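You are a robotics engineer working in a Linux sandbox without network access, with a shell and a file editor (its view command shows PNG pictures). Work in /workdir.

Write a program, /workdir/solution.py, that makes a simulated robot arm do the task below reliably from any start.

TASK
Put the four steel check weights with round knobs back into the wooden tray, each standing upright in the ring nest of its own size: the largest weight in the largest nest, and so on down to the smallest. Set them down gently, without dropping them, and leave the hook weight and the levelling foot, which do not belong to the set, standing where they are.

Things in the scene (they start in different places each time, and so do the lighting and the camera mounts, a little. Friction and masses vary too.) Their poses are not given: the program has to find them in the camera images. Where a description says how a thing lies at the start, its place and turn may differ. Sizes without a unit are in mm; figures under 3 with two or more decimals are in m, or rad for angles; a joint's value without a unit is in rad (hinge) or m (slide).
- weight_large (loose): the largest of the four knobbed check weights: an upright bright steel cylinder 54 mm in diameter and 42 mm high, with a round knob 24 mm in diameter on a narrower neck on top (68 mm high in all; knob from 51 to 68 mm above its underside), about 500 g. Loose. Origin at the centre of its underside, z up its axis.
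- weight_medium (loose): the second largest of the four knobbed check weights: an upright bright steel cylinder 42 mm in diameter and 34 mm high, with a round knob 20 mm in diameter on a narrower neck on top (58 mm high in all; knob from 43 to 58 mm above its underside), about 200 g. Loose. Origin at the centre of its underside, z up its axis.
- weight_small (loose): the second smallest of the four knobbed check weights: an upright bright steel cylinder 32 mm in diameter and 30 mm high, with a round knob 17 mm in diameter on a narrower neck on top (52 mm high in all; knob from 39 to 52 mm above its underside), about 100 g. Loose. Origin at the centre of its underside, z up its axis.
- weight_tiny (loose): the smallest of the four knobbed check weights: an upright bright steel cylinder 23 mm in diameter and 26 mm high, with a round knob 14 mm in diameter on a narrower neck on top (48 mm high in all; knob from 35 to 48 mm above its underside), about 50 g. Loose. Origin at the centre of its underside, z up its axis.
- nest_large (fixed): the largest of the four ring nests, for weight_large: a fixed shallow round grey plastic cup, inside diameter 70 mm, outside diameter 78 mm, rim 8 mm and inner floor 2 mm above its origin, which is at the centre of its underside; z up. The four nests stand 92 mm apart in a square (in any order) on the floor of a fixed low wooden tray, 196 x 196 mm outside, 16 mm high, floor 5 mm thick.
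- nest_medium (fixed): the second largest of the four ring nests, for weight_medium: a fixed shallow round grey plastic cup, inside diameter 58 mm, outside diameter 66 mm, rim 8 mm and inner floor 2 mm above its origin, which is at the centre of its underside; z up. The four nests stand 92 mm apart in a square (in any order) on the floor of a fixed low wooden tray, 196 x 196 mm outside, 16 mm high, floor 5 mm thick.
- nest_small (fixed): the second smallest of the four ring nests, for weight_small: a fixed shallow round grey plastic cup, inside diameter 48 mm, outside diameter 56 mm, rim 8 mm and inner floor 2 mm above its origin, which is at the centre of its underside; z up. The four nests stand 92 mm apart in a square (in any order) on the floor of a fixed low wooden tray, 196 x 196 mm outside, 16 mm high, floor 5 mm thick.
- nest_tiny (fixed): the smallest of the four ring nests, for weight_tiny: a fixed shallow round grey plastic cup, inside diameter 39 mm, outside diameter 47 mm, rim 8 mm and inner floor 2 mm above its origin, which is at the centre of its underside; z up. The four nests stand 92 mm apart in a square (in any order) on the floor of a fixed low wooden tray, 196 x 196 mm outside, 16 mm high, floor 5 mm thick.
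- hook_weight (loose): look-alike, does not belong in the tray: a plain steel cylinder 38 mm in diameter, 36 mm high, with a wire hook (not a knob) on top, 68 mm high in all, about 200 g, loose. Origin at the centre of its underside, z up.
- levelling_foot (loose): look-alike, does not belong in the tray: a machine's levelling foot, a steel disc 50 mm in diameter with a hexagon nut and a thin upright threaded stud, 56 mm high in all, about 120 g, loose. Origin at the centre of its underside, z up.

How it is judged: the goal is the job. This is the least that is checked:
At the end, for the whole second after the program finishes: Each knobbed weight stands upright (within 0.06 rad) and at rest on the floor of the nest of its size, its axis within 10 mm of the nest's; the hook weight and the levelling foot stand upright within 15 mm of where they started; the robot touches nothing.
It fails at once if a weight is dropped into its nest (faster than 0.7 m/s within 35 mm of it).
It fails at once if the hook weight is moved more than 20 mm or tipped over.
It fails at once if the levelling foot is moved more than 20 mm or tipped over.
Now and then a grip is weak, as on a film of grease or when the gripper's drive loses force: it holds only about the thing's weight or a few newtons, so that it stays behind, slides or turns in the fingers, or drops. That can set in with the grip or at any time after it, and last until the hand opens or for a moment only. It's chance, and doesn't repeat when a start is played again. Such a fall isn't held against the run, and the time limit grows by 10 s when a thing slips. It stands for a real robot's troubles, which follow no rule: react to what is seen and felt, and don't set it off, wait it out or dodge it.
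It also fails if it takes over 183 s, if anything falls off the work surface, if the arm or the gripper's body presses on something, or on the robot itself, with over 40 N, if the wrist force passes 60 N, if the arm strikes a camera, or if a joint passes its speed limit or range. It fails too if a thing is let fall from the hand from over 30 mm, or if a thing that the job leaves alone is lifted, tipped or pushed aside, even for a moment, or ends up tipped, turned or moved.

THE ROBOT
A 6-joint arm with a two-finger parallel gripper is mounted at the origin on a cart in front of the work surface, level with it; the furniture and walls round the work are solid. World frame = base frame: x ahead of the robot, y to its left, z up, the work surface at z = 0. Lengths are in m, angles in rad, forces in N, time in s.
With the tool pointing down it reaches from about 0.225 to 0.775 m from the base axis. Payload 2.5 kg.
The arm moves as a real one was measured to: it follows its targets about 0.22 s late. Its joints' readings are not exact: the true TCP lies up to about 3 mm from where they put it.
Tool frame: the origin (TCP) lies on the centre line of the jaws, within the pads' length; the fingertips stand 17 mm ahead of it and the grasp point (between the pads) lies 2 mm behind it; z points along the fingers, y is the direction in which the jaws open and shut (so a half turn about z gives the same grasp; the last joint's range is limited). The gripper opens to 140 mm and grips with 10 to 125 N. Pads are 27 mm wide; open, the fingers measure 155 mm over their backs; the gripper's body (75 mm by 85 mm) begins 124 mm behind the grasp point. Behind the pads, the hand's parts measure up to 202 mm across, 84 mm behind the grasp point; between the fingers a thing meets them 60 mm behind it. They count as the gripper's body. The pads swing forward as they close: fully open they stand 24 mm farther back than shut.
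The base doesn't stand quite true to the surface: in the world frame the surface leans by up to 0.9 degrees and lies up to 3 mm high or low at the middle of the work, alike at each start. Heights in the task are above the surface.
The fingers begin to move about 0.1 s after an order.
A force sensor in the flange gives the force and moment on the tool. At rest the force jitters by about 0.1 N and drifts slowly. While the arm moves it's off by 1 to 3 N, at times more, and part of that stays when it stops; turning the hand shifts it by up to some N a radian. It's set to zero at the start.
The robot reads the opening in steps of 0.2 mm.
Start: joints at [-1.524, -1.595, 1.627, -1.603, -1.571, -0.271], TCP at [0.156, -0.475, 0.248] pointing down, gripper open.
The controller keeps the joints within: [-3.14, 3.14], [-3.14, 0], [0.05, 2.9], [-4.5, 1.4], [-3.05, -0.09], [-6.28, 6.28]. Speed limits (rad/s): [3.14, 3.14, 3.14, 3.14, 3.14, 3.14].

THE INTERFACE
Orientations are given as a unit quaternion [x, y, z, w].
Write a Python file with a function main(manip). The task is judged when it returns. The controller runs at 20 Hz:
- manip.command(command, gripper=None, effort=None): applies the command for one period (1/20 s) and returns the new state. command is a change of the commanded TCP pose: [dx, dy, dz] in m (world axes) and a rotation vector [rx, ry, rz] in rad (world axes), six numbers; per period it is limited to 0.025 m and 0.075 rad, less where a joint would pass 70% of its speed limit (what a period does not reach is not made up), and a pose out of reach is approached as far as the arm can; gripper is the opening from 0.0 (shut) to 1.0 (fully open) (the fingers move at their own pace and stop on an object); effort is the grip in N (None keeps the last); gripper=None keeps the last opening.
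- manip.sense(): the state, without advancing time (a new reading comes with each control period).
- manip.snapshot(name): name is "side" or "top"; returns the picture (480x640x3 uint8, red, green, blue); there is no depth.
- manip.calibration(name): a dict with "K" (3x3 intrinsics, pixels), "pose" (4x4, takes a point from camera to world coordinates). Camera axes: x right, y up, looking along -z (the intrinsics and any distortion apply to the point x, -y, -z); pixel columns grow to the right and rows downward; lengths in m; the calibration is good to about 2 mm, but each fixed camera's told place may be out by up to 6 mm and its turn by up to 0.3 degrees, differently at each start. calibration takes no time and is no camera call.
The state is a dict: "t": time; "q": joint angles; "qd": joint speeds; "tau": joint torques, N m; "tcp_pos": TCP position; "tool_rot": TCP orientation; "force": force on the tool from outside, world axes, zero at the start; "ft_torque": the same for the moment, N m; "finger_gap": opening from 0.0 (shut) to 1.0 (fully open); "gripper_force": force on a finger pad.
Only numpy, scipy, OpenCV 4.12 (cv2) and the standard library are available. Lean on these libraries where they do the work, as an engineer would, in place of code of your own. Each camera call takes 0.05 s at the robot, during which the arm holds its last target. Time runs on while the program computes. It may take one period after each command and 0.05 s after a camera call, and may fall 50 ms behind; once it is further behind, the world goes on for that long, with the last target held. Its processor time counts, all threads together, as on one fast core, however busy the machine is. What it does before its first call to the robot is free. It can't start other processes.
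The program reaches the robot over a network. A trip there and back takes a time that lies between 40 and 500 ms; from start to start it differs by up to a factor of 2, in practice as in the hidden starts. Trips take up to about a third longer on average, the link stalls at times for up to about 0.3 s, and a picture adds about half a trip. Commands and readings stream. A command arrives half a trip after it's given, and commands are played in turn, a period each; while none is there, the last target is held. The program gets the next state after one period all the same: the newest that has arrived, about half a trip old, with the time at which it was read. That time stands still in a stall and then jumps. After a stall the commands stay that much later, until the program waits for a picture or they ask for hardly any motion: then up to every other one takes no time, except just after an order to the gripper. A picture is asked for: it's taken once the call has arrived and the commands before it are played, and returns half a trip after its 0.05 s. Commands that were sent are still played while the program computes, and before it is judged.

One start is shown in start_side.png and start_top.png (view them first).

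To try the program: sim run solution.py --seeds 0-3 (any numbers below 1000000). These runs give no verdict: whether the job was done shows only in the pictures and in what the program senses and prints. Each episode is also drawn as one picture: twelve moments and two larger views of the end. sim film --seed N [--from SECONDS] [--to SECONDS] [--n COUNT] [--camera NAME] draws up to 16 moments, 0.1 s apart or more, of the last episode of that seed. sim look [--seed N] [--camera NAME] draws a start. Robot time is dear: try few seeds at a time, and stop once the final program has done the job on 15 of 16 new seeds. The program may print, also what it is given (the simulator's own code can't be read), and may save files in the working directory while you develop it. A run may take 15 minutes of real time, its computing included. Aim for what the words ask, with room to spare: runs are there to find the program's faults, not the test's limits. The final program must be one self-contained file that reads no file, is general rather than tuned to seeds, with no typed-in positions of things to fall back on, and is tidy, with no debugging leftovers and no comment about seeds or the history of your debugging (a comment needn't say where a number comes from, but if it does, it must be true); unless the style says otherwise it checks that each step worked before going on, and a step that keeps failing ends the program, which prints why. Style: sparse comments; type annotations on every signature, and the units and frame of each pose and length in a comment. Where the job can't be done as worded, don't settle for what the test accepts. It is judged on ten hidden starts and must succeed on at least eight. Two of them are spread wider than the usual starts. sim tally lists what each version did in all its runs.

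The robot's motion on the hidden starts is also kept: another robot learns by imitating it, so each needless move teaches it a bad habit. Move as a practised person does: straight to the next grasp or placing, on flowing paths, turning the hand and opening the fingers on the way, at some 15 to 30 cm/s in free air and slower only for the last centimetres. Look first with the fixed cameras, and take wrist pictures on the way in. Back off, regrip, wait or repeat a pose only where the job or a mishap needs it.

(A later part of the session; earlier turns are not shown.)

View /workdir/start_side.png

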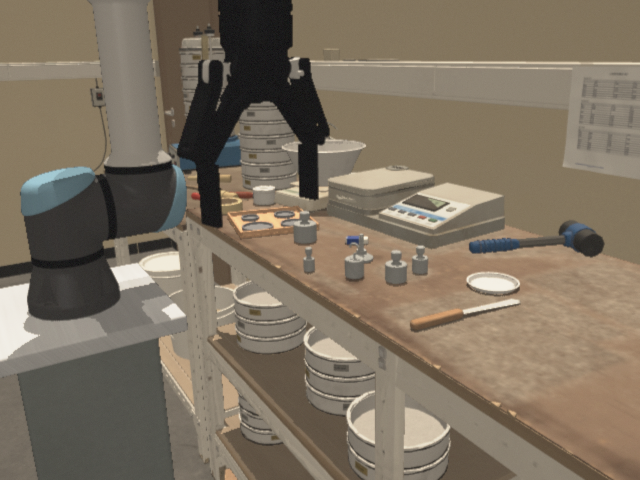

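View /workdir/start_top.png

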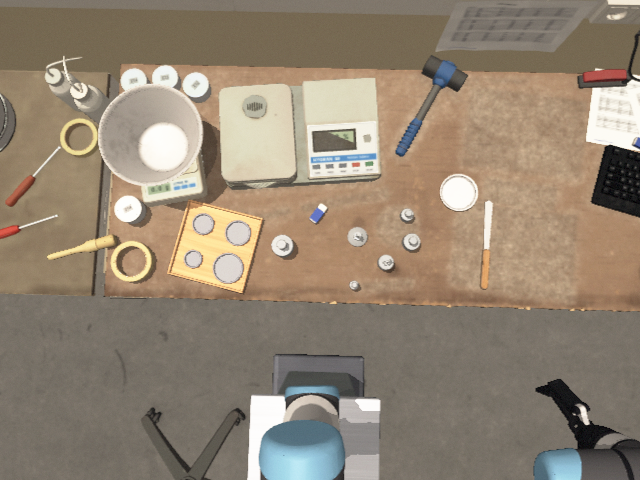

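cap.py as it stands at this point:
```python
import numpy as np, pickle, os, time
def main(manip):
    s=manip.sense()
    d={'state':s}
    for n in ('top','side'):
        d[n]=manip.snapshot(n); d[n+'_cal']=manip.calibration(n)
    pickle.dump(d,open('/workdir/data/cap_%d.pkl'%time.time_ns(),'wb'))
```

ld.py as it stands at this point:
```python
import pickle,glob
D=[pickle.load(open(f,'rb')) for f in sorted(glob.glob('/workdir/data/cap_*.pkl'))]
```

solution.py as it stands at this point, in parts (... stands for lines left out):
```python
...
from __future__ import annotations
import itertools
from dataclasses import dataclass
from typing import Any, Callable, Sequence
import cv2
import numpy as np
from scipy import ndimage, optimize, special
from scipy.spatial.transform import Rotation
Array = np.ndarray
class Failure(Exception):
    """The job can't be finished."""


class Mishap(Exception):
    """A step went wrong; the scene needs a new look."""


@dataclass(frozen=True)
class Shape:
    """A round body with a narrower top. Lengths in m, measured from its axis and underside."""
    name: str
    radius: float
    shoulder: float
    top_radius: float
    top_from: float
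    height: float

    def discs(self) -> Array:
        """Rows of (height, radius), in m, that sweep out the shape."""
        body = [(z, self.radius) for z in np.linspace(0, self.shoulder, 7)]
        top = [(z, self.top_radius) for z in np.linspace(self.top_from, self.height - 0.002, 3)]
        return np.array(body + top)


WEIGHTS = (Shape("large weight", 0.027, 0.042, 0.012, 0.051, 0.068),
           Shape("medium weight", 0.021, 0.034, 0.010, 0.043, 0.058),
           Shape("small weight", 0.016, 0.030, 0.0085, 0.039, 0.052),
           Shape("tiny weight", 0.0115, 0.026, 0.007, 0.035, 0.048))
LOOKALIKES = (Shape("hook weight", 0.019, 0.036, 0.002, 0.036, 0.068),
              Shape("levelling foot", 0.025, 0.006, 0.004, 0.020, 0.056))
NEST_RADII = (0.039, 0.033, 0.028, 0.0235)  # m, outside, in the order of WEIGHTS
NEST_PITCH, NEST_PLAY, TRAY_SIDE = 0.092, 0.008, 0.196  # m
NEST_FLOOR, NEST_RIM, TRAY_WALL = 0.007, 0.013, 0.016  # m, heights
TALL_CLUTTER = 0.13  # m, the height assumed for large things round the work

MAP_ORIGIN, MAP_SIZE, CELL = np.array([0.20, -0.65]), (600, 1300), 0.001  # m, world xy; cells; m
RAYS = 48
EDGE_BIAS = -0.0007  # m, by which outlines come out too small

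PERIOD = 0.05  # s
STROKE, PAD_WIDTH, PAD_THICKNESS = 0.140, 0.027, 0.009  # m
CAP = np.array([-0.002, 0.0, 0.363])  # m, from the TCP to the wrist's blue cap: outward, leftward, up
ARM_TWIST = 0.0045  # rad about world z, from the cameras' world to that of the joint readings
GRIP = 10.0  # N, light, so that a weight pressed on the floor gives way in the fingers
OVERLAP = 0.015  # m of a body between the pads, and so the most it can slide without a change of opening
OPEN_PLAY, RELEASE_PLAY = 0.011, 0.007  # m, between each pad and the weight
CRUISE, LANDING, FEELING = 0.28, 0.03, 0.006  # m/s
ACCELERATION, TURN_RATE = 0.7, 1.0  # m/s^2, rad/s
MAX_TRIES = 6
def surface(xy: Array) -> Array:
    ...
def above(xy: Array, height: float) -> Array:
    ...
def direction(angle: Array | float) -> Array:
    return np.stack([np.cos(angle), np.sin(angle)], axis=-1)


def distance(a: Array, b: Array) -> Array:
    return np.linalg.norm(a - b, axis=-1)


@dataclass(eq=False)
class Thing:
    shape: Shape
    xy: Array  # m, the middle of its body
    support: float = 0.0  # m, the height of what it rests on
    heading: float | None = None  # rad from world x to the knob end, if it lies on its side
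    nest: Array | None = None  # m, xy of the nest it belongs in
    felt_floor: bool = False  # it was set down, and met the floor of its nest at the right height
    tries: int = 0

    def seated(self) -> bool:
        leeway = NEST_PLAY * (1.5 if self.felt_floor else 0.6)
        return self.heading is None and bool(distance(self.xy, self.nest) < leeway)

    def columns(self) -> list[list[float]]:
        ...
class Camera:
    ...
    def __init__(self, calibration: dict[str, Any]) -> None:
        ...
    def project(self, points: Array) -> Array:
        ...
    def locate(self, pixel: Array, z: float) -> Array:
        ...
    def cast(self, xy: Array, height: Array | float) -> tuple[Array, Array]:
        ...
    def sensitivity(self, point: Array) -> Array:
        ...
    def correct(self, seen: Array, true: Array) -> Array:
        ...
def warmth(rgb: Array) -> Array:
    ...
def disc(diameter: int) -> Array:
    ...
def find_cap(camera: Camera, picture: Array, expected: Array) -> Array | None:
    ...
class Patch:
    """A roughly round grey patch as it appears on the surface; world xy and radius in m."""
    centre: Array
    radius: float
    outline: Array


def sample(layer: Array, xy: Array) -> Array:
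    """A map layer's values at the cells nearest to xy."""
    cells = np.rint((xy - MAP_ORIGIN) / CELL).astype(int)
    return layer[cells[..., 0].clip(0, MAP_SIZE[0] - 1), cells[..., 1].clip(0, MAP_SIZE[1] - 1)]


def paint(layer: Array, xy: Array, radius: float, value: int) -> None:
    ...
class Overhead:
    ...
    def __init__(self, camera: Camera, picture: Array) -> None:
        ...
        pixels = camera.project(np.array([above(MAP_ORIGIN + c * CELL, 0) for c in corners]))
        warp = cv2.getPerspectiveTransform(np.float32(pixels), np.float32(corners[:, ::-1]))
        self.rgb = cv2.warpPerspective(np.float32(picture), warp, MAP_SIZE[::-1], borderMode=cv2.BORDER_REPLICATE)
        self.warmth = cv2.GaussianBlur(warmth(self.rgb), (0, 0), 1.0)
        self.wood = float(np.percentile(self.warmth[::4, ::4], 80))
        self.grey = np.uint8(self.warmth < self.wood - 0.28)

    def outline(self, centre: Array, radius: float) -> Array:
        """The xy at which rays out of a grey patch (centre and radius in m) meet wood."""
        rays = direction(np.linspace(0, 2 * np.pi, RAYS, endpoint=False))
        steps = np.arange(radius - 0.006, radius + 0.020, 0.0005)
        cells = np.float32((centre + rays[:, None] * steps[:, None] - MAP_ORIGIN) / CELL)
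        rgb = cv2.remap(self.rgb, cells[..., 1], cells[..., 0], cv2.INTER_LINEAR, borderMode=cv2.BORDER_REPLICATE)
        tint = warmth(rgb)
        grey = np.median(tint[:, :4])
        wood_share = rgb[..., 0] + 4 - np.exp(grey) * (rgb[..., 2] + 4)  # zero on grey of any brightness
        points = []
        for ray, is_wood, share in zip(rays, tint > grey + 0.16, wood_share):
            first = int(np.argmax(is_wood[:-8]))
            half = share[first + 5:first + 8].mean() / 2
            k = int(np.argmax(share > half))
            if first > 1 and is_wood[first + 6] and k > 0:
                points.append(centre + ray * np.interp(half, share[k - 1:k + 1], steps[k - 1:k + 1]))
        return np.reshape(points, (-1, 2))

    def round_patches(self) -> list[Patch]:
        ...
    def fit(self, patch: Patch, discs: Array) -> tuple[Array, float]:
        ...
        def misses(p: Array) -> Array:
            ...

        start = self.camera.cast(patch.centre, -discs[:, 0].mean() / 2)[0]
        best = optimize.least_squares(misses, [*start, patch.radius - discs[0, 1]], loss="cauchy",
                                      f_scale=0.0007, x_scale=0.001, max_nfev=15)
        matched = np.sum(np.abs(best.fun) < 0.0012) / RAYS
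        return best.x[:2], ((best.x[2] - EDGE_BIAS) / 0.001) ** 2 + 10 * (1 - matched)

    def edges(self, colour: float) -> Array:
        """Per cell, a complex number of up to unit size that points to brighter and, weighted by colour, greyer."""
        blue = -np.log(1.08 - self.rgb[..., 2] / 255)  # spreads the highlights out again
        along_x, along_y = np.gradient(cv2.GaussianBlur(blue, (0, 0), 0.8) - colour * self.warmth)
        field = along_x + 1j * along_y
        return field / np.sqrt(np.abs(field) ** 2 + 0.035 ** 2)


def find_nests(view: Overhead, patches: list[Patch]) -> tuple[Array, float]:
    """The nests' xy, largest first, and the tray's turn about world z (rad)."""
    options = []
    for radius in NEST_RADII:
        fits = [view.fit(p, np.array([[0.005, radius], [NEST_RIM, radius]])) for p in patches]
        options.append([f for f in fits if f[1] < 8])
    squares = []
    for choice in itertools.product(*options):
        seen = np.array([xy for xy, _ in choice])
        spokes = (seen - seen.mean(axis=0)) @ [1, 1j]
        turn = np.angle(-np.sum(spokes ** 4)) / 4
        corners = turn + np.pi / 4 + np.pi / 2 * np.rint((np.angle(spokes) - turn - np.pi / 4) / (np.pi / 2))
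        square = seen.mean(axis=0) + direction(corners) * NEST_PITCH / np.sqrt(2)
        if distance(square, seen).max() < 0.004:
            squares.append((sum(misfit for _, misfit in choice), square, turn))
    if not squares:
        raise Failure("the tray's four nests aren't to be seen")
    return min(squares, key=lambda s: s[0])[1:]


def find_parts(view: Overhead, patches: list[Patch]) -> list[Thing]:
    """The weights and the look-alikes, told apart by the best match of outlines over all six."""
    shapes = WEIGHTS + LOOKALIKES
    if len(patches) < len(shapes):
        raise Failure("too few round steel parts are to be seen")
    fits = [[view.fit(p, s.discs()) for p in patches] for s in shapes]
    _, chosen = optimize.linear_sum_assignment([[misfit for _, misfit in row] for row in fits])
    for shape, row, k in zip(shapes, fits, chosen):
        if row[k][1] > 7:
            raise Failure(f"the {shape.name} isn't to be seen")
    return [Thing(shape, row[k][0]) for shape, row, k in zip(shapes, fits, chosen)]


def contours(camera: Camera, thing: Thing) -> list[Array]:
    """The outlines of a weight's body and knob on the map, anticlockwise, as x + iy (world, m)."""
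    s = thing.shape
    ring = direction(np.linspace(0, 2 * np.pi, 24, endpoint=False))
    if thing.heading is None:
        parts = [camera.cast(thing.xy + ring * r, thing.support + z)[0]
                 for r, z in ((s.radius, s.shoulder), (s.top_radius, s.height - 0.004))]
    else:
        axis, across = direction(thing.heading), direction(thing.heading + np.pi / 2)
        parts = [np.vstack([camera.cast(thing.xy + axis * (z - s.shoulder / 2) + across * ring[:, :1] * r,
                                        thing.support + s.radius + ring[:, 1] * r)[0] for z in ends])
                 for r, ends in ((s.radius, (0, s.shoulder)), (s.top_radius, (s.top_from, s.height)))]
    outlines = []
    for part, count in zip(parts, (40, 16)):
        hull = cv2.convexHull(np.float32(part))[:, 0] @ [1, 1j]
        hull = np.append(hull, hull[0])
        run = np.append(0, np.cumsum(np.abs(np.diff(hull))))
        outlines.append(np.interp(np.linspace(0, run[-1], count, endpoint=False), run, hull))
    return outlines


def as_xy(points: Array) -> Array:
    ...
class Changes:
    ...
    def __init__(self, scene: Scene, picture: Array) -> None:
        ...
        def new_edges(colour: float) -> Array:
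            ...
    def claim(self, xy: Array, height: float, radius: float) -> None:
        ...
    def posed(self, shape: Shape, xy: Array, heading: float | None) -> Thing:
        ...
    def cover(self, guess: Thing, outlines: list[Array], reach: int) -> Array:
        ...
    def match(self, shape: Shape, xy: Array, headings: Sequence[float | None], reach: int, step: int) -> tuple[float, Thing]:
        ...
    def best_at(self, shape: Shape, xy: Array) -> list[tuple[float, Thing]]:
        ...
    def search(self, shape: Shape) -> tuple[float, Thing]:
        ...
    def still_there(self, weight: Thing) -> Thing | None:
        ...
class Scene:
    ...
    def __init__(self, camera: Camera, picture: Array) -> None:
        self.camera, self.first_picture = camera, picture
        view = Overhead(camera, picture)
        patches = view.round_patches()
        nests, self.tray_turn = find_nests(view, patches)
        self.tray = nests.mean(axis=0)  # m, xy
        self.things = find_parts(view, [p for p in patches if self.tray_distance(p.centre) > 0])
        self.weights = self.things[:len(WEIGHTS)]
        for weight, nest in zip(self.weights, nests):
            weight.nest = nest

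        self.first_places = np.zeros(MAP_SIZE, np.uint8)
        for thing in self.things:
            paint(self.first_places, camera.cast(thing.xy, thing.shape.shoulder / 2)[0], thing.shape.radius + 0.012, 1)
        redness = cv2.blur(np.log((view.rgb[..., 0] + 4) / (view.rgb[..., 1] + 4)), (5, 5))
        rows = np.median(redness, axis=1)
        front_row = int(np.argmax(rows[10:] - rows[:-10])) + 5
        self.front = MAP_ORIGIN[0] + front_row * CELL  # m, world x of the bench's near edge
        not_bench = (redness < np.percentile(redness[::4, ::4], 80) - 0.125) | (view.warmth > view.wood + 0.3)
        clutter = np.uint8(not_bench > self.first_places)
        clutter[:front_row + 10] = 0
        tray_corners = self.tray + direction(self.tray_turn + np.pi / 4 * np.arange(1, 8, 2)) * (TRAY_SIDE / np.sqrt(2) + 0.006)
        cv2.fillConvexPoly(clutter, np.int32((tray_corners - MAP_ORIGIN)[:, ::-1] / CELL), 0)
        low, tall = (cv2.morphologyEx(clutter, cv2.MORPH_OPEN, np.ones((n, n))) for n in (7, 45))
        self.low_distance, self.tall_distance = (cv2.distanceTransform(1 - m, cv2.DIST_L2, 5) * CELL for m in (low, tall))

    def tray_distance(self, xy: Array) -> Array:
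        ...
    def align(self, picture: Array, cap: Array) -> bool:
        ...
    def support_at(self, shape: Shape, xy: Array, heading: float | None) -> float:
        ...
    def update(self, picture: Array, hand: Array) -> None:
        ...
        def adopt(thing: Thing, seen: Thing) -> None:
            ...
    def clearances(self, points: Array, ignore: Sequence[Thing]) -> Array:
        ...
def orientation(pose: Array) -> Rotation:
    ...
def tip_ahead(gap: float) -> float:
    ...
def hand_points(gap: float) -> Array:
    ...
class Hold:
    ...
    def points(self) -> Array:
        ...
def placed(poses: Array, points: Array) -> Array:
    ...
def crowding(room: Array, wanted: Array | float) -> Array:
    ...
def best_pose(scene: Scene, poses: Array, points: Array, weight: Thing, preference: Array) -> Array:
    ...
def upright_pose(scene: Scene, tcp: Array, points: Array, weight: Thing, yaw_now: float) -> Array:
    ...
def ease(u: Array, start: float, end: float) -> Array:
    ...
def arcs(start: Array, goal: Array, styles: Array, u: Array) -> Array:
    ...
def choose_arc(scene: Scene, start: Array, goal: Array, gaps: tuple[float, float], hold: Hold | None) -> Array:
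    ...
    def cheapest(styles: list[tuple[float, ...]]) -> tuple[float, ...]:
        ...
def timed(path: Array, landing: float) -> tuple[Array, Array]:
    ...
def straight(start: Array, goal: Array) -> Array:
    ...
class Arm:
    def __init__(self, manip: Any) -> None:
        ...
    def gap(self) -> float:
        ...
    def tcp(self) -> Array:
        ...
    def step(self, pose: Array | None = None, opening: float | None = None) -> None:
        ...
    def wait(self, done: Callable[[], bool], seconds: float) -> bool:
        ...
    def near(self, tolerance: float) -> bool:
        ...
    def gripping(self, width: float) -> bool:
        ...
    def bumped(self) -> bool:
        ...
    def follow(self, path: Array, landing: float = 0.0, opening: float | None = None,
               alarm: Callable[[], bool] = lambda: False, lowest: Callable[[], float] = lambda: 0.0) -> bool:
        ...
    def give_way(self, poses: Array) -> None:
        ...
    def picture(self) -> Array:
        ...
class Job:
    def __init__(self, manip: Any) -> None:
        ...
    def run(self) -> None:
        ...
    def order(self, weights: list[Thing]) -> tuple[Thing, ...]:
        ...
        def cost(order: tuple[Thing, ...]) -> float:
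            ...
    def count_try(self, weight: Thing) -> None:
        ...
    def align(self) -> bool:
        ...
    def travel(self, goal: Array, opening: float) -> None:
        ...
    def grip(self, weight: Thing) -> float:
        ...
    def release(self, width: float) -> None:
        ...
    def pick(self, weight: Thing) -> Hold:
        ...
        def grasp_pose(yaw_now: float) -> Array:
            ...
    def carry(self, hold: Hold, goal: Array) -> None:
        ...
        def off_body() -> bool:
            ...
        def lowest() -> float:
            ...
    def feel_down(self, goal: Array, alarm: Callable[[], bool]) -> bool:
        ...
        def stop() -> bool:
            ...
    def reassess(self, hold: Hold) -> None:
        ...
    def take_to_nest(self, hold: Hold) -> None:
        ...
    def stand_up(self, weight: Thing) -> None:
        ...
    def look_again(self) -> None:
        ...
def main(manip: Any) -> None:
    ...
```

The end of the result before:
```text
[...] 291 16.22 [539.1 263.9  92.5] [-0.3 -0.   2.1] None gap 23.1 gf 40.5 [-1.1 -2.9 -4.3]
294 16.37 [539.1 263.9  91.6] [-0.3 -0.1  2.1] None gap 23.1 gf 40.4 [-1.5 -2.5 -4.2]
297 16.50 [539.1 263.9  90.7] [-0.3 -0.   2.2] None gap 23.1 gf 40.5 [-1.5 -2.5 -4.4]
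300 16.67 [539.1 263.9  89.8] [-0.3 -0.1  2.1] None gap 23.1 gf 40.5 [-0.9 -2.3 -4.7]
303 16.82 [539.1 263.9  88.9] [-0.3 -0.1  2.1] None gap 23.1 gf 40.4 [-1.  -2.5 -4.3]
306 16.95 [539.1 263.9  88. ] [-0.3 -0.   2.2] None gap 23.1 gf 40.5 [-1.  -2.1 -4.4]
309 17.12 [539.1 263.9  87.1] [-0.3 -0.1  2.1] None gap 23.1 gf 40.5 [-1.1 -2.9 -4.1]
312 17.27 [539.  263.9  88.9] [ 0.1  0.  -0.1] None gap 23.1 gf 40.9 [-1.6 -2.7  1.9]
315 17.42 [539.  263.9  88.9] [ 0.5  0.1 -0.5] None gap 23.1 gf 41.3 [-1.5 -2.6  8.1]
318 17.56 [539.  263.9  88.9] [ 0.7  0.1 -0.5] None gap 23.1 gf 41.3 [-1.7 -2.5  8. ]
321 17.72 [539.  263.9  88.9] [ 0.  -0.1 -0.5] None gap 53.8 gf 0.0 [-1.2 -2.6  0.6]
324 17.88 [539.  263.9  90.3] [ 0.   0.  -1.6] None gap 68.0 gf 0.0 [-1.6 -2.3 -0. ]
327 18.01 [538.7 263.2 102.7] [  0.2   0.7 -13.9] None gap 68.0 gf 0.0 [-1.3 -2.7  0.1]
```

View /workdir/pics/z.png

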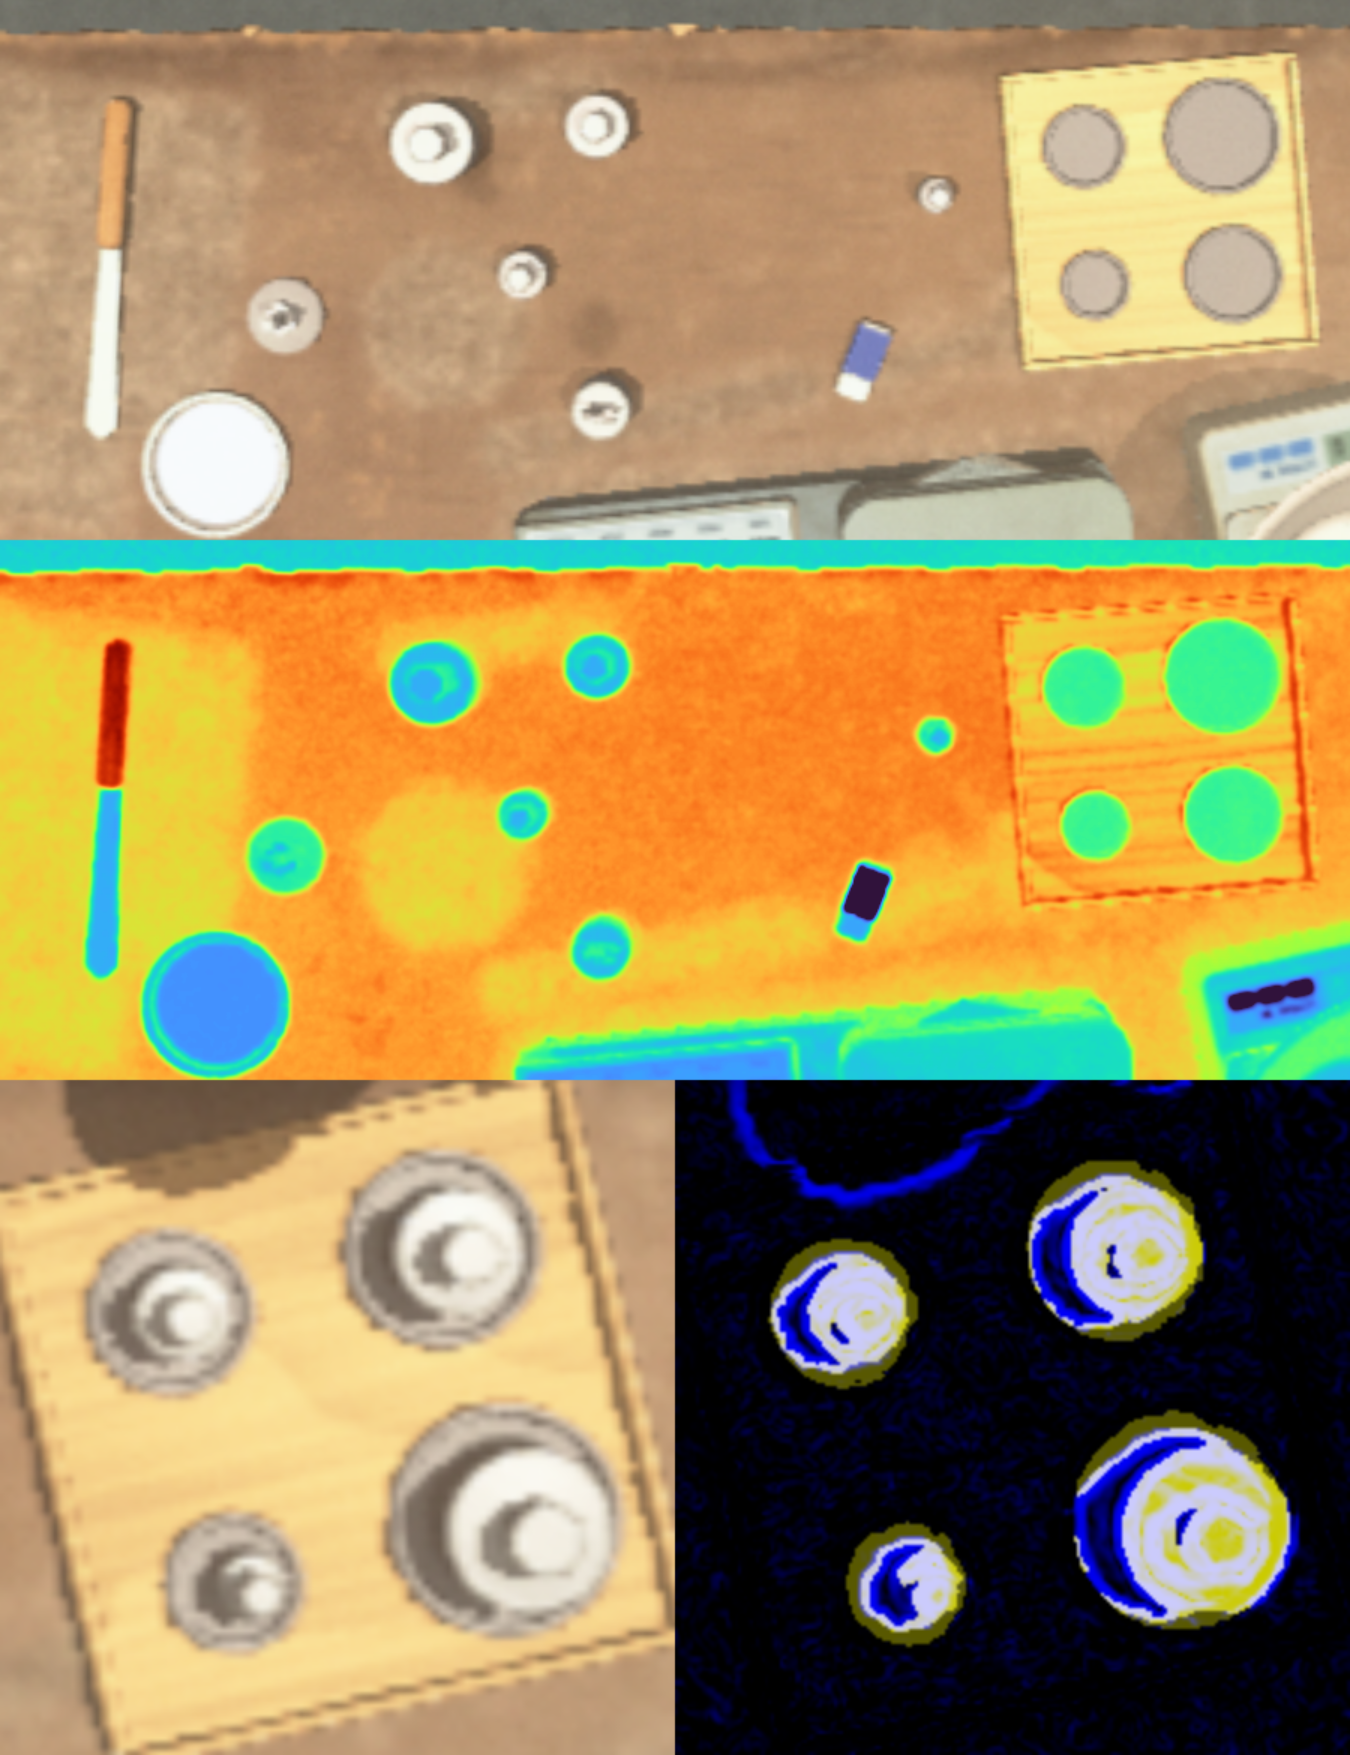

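```bash
cd /workdir; sim run cap.py --seeds 100-139 | tail -1; cat >> ld.py <<'E'
_seen=set()
for f in sorted(glob.glob('/workdir/data/run_*')):
    L,pics,ev,cal=pickle.load(open(f,'rb'));k=round(cal['pose'][0,3],7)
    if k not in {round(d['top_cal']['pose'][0,3],7) for d in D}:D.append({'top':pics[0][0],'top_cal':cal})
E
cat > t6.py <<'E'
from ld import *;from solution import *
np.set_printoptions(precision=1,suppress=True,linewidth=200)
ims=[]
for k,d in enumerate(D):
    v=Overhead(Camera(d['top_cal']),d['top']);P=v.round_patches()
    try:n,_=find_nests(v,P)
    except Failure as e:print(k,e);continue
    P=[p for p in P if np.abs(p.centre-n.mean(0)).max()>.09]
    F=np.array([[v.fit(p,s.discs())[1] for p in P] for s in WEIGHTS+LOOKALIKES]);r,c=optimize.linear_sum_assignment(F);tot=F[r,c].sum();m=[]
    for i in range(6):
        G=F.copy();G[i,c[i]]=99;m.append(G[optimize.linear_sum_assignment(G)].sum()-tot)
    if F[r,c].max()>2.5 or min(m)<4:
        print(k,round(v.wood,2),F[r,c],np.array(m));row=[]
        for i in range(6):
            p=P[c[i]];q=np.int32((p.centre-MAP_ORIGIN)*1000);im=cv2.resize(v.rgb[q[0]-40:q[0]+40,q[1]-40:q[1]+40],None,fx=3,fy=3)
            for o in p.outline:cv2.circle(im,tuple(np.int32(((o-MAP_ORIGIN)*1000-q+40.5)*3)[::-1].tolist()),1,(255,0,0),-1)
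            row.append(im)
        ims.append(np.hstack(row))
print(len(D))
if ims:cv2.imwrite('pics/z.png',np.uint8(np.vstack(ims[:8]))[...,::-1])
E
python3 t6.py
```

View /workdir/pics/z.png

```text
40 run
5 0.52 [1.9 0.1 2.7 0.  2.3 0.1] [22.4  8.1  5.7  7.8  8.6  9. ]
6 0.41 [0.2 1.  0.8 0.2 0.1 3.4] [15.6  5.7  5.9  6.   5.7 15.6]
15 0.46 [4.1 4.7 0.4 1.7 3.8 0.1] [22.3  5.6 10.4  5.6  5.6 15.7]
22 0.49 [1.  1.  1.1 0.  0.3 0.2] [16.8  3.8  4.4  6.4  3.8 11.1]
25 0.5 [1.7 9.3 7.6 0.1 3.8 0.4] [ 5.7  5.8  0.8  8.   5.2 12.5]
31 0.46 [0.2 0.  0.2 0.  0.  0.2] [31.3  7.4  4.   8.2  7.4 15.2]
39 0.47 [0.5 1.3 2.6 1.3 1.  0.1] [17.8  7.2  4.7  5.3  7.2  9.7]
40 0.47 [3.7 0.8 0.1 0.  4.  0.1] [27.9  7.5  8.7  8.9  4.6  7.7]
49 0.51 [3.6 0.9 3.  1.1 0.5 0.1] [28.8  6.   4.3  5.   6.  19.4]
68 0.5 [7.9 0.3 0.  6.1 2.4 0.2] [30.2  9.5  7.8  2.4  9.5  9.8]
72
```

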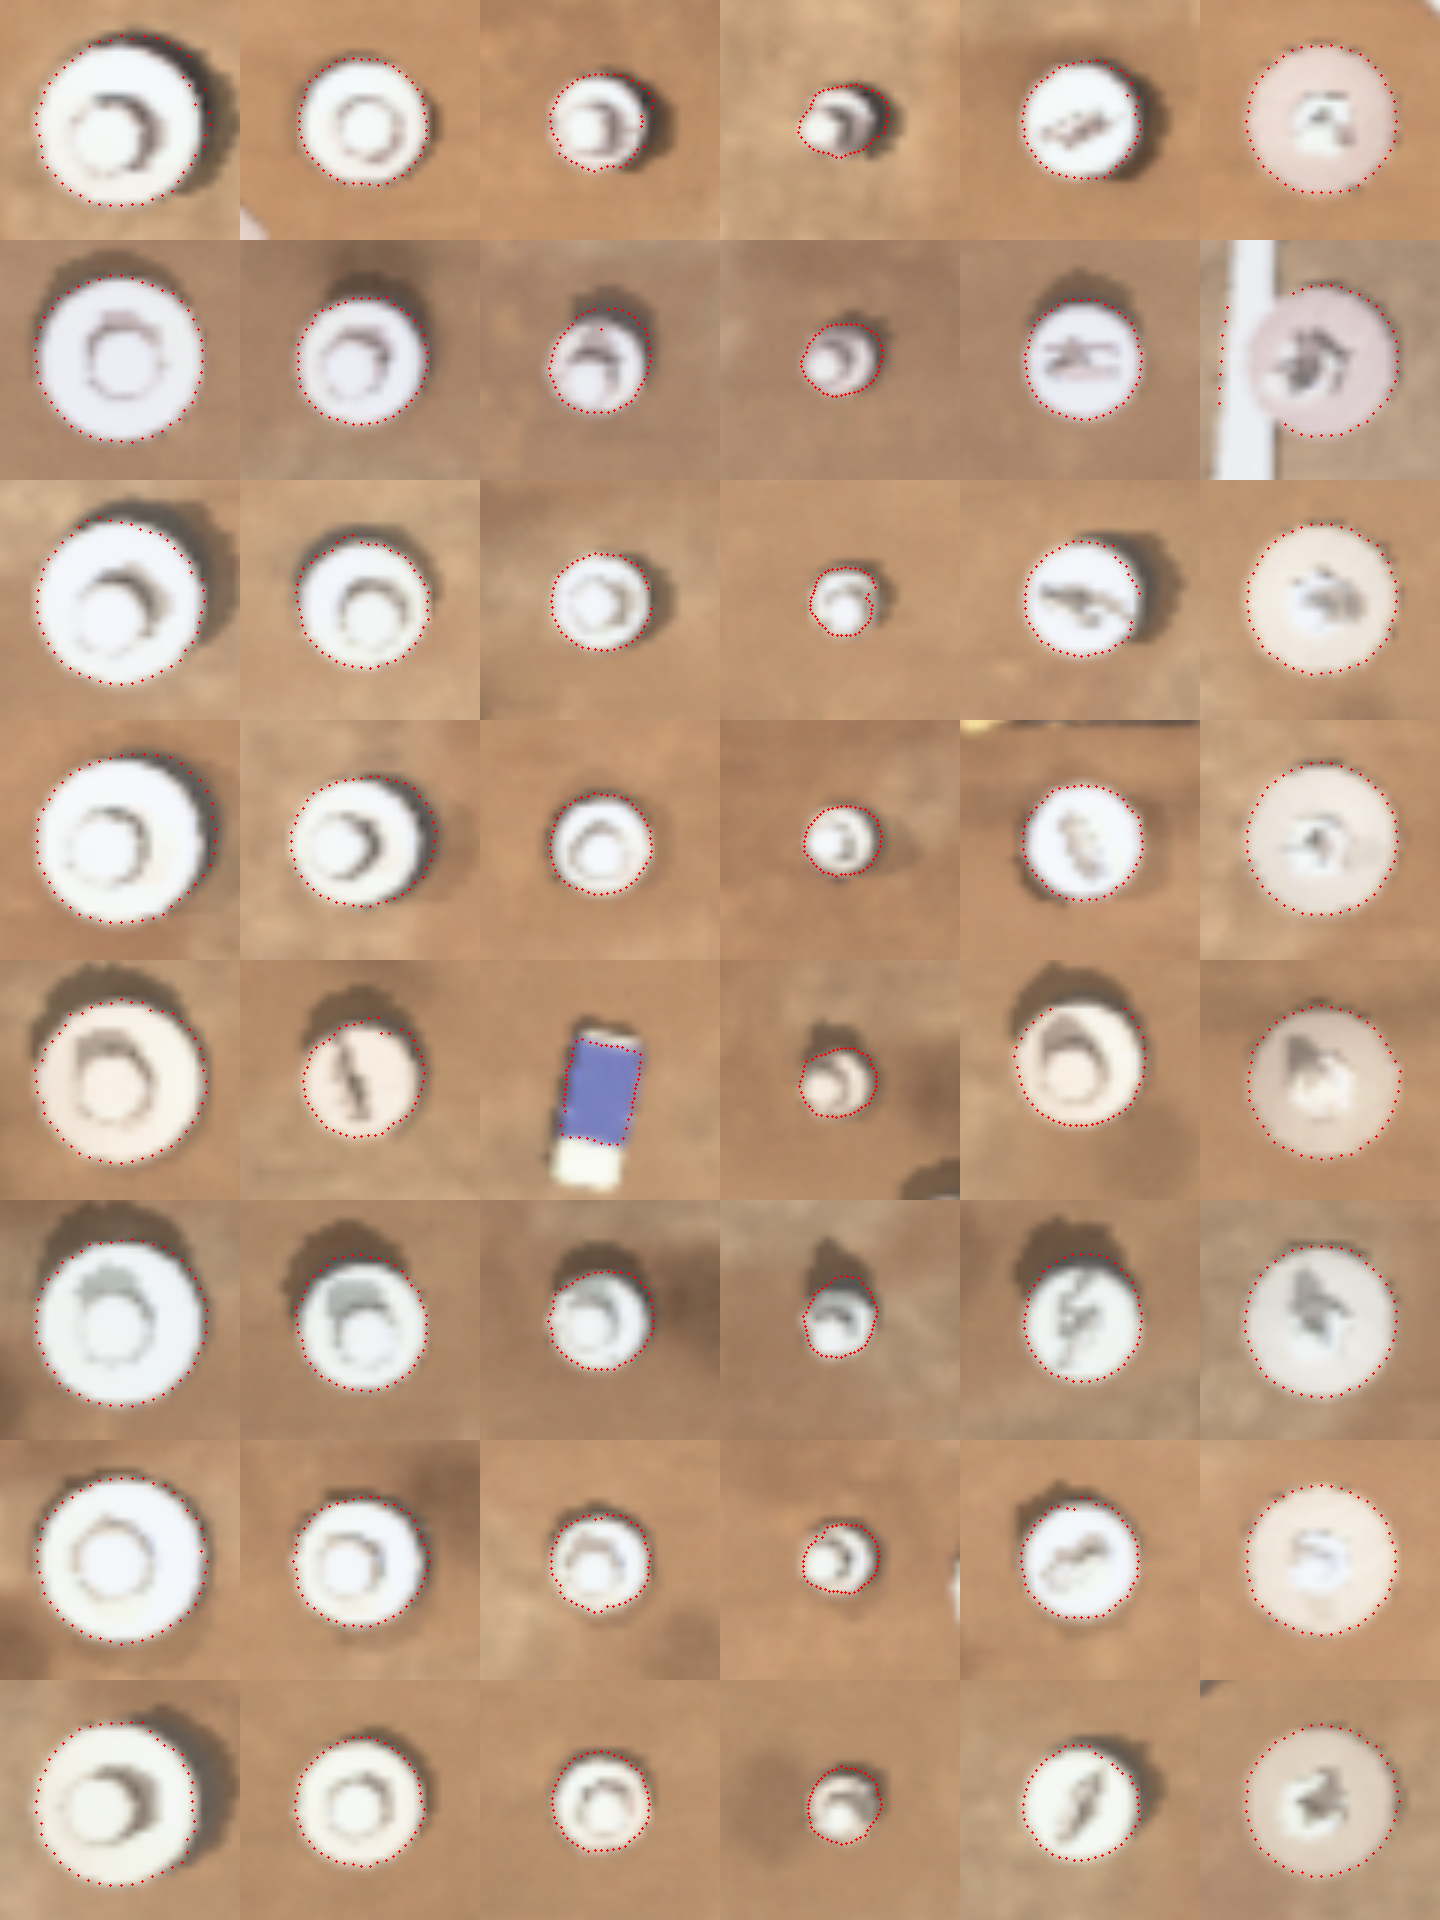

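```bash
cd /workdir; python3 - <<'E'
s=open('solution.py').read()
def rep(a,b,n=1):
    global s
    assert s.count(a)==n,(s.count(a),a);s=s.replace(a,b)
a=s.index("@dataclass\nclass Patch:");b=s.index("def sample(")
s=s[:a]+'''@dataclass
class Circle:
    """A round outline as it appears on the surface; world xy and radius in m."""
    centre: Array
    radius: float
    share: float  # of the outline that is seen


'''+s[b:]
a=s.index("    def outline(self");b=s.index("    def edges(self")
s=s[:a]+'''    def fit_circle(self, layer: Array, centre: Array, radius: float) -> Circle:
        """Refine a circle (m) to where a map layer falls most steeply on the way out of it."""
        rays = direction(np.linspace(0, 2 * np.pi, 48, endpoint=False))
        steps = radius + np.arange(-0.005, 0.0051, 0.00025)
        cells = np.float32((centre + rays[:, None] * steps[:, None] - MAP_ORIGIN) / CELL)
        fall = -np.gradient(cv2.remap(layer, cells[..., 1], cells[..., 0], cv2.INTER_LINEAR), axis=1)
        peak = (fall - 0.6 * fall.max(axis=1, keepdims=True)).clip(0) + 1e-12
        points = centre + rays * (peak @ steps / peak.sum(axis=1))[:, None]
        best = optimize.least_squares(lambda p: distance(points, p[:2]) - p[2], [*centre, radius],
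                                      loss="cauchy", f_scale=0.0005, x_scale=0.001, max_nfev=20)
        return Circle(best.x[:2], best.x[2], float(np.mean(np.abs(best.fun) < 0.001)))

    def circles(self, layer: Array, noise: float, radii: Sequence[float]) -> list[Circle]:
        """Greyish discs of about these radii (m) that stand out in a map layer by more than its noise per cell."""
        slope = np.array(np.gradient(cv2.GaussianBlur(layer, (0, 0), 1.2)))
        slope = (slope / np.sqrt(np.sum(slope ** 2, axis=0) + noise ** 2))[:, ::2, ::2]
        offsets = np.mgrid[-22:23, -22:23] * 2 * CELL
        spread = np.hypot(*offsets) + 1e-9
        votes = []
        for radius in radii:
            ring = np.exp(-((spread - radius) / 0.0013) ** 2)
            inward = -offsets / spread * ring / ring.sum()
            votes.append(sum(cv2.filter2D(np.float32(g), -1, np.float32(k)) for g, k in zip(slope, inward)))
        best = np.max(votes, axis=0) * (cv2.blur(self.warmth, (15, 15))[::2, ::2] < self.wood - 0.15)
        peaks = (best > 0.4) & (best == cv2.dilate(best, np.ones((9, 9))))
        found: list[Circle] = []
        for row, column in np.argwhere(peaks)[np.argsort(-best[peaks])][:40]:
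            centre = MAP_ORIGIN + 2 * CELL * np.array([row, column])
            if all(distance(centre, c.centre) > c.radius for c in found):
                found.append(self.fit_circle(layer, centre, radii[int(np.argmax([v[row, column] for v in votes]))]))
        return found

    def explain(self, circle: Circle, radius: float, height: float) -> tuple[Array, float]:
        """Read a circle as a level disc at a height (both in m): its xy, and a misfit near 0 if its size suits."""
        xy = self.camera.locate(self.camera.project(above(circle.centre, 0)), surface(circle.centre) + height)[:2]
        excess = circle.radius / self.camera.cast(xy, height)[1] - radius
        return xy, float((excess / 0.0006) ** 2 + 12 * (1 - circle.share) ** 2)

'''+s[b:]
rep("def find_nests(view: Overhead, patches: list[Patch])","def find_nests(view: Overhead)")
rep("""    options = []
    for radius in NEST_RADII:
        fits = [view.fit(p, np.array([[0.005, radius], [NEST_RIM, radius]])) for p in patches]
        options.append([f for f in fits if f[1] < 8])
""","""    circles = view.circles(-view.warmth, 0.01, NEST_RADII)
    options = []
    for radius in NEST_RADII:
        fits = [view.explain(c, radius, NEST_RIM - 0.003) for c in circles]
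        options.append([f for f in fits if f[1] < 16])
""")
a=s.index("def find_parts(");b=s.index("def contours(")
s=s[:a]+'''def find_parts(view: Overhead, off_tray: Callable[[Array], Array]) -> list[Thing]:
    """The weights and the look-alikes, told apart by the sizes of their bright top faces."""
    shapes = WEIGHTS + LOOKALIKES
    circles = view.circles(view.rgb[..., 2].copy(), 5.0, [s.radius * (1 + s.shoulder / view.camera.pos[2]) for s in shapes])
    circles = [c for c in circles if off_tray(c.centre)]
    if len(circles) < len(shapes):
        raise Failure("too few round steel parts are to be seen")
    fits = [[view.explain(c, s.radius, s.shoulder) for c in circles] for s in shapes]
    _, chosen = optimize.linear_sum_assignment([[misfit for _, misfit in row] for row in fits])
    for shape, row, k in zip(shapes, fits, chosen):
        if row[k][1] > 8:
            raise Failure(f"the {shape.name} isn't to be seen")
    return [Thing(shape, row[k][0]) for shape, row, k in zip(shapes, fits, chosen)]


'''+s[b:]
rep("        patches = view.round_patches()\n        nests, self.tray_turn = find_nests(view, patches)","        nests, self.tray_turn = find_nests(view)")
rep("find_parts(view, [p for p in patches if self.tray_distance(p.centre) > 0])","find_parts(view, lambda xy: self.tray_distance(xy) > 0)")
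a=s.index("\n    def discs(self)");b=s.index("\n\nWEIGHTS =")
s=s[:a]+s[b:]
rep("RAYS = 48\nEDGE_BIAS = -0.0007  # m, by which outlines come out too small\n","")
open('solution_new.py','w').write(s)
E
cp solution.py sol_old.py; cp solution_new.py solution.py
cat > t6.py <<'E'
from ld import *;from solution import *;import sol_old,time
np.set_printoptions(precision=2,suppress=True,linewidth=200)
ims=[];EX=[];NX=[];DP=[];DN=[];SH=[];MM=[]
sh=WEIGHTS+LOOKALIKES
for k,d in enumerate(D):
    t=time.process_time()
    try:sc=Scene(Camera(d['top_cal']),d['top'])
    except Failure as e:print(k,e);continue
    t=time.process_time()-t;v=Overhead(sc.camera,d['top'])
    P=[c for c in v.circles(v.rgb[...,2].copy(),5.,[s.radius*(1+s.shoulder/1.34) for s in sh]) if sc.tray_distance(c.centre)>0]
    F=np.array([[v.explain(p,s.radius,s.shoulder)[1] for p in P] for s in sh]);r,c=optimize.linear_sum_assignment(F);tot=F[r,c].sum();m=[]
    for i in range(6):
        G=F.copy();G[i,c[i]]=999;m.append(G[optimize.linear_sum_assignment(G)].sum()-tot)
    EX.append([(P[j].radius*(1-s.shoulder/1.34)-s.radius)*1e3 for s,j in zip(sh,c)]);SH.append([P[j].share for j in c]);MM.append(m)
    N=v.circles(-v.warmth,.01,NEST_RADII);NX.append([(min(N,key=lambda c:distance(c.centre,w.nest)).radius*.9925-r)*1e3 for w,r in zip(sc.weights,NEST_RADII)])
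    try:
        o=sol_old.Scene(sol_old.Camera(d['top_cal']),d['top']);dp=[distance(a.xy,b.xy)*1e3 for a,b in zip(o.things,sc.things)];DN.append((sc.tray-o.tray)*1e3)
        if max(dp)>3:print(k,'differs',np.array(dp))
    except Exception as e:print(k,'old:',e)
    if F[r,c].max()>2.5 or min(m)<4:print(k,len(P),F[r,c],np.array(m))
    row=[]
    for i in range(6):
        q=np.int32((P[c[i]].centre-MAP_ORIGIN)*1000);row.append(v.rgb[q[0]-32:q[0]+32,q[1]-32:q[1]+32])
    ims.append(np.hstack(row))
for n,a in(('ex',EX),('nest',NX),('share',SH),('margin',MM),('dn',DN)):print(n,np.mean(a,0),np.std(a,0),np.min(a,0),np.max(a,0))
print(t);ims+=[ims[0]*0]*(-len(ims)%4)
cv2.imwrite('pics/z.png',np.uint8(np.vstack([np.hstack([np.pad(x,((0,0),(0,10),(0,0))) for x in ims[i:i+4]]) for i in range(0,len(ims),4)]))[...,::-1])
E
python3 t6.py
```

View /workdir/pics/z.png

```text
0 differs [304.17   0.29   0.16   0.25   0.4    0.31]
0 32 [2.24 2.84 2.49 1.09 2.38 0.47] [0.37 1.92 0.09 1.22 2.13 8.06]
Traceback (most recent call last):
  File "/workdir/t6.py", line 24, in <module>
    ims.append(np.hstack(row))
               ~~~~~~~~~^^^^^
ValueError: all the input array dimensions except for the concatenation axis must match exactly, but along dimension 0, the array at index 0 has size 43 and the array at index 1 has size 64
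```

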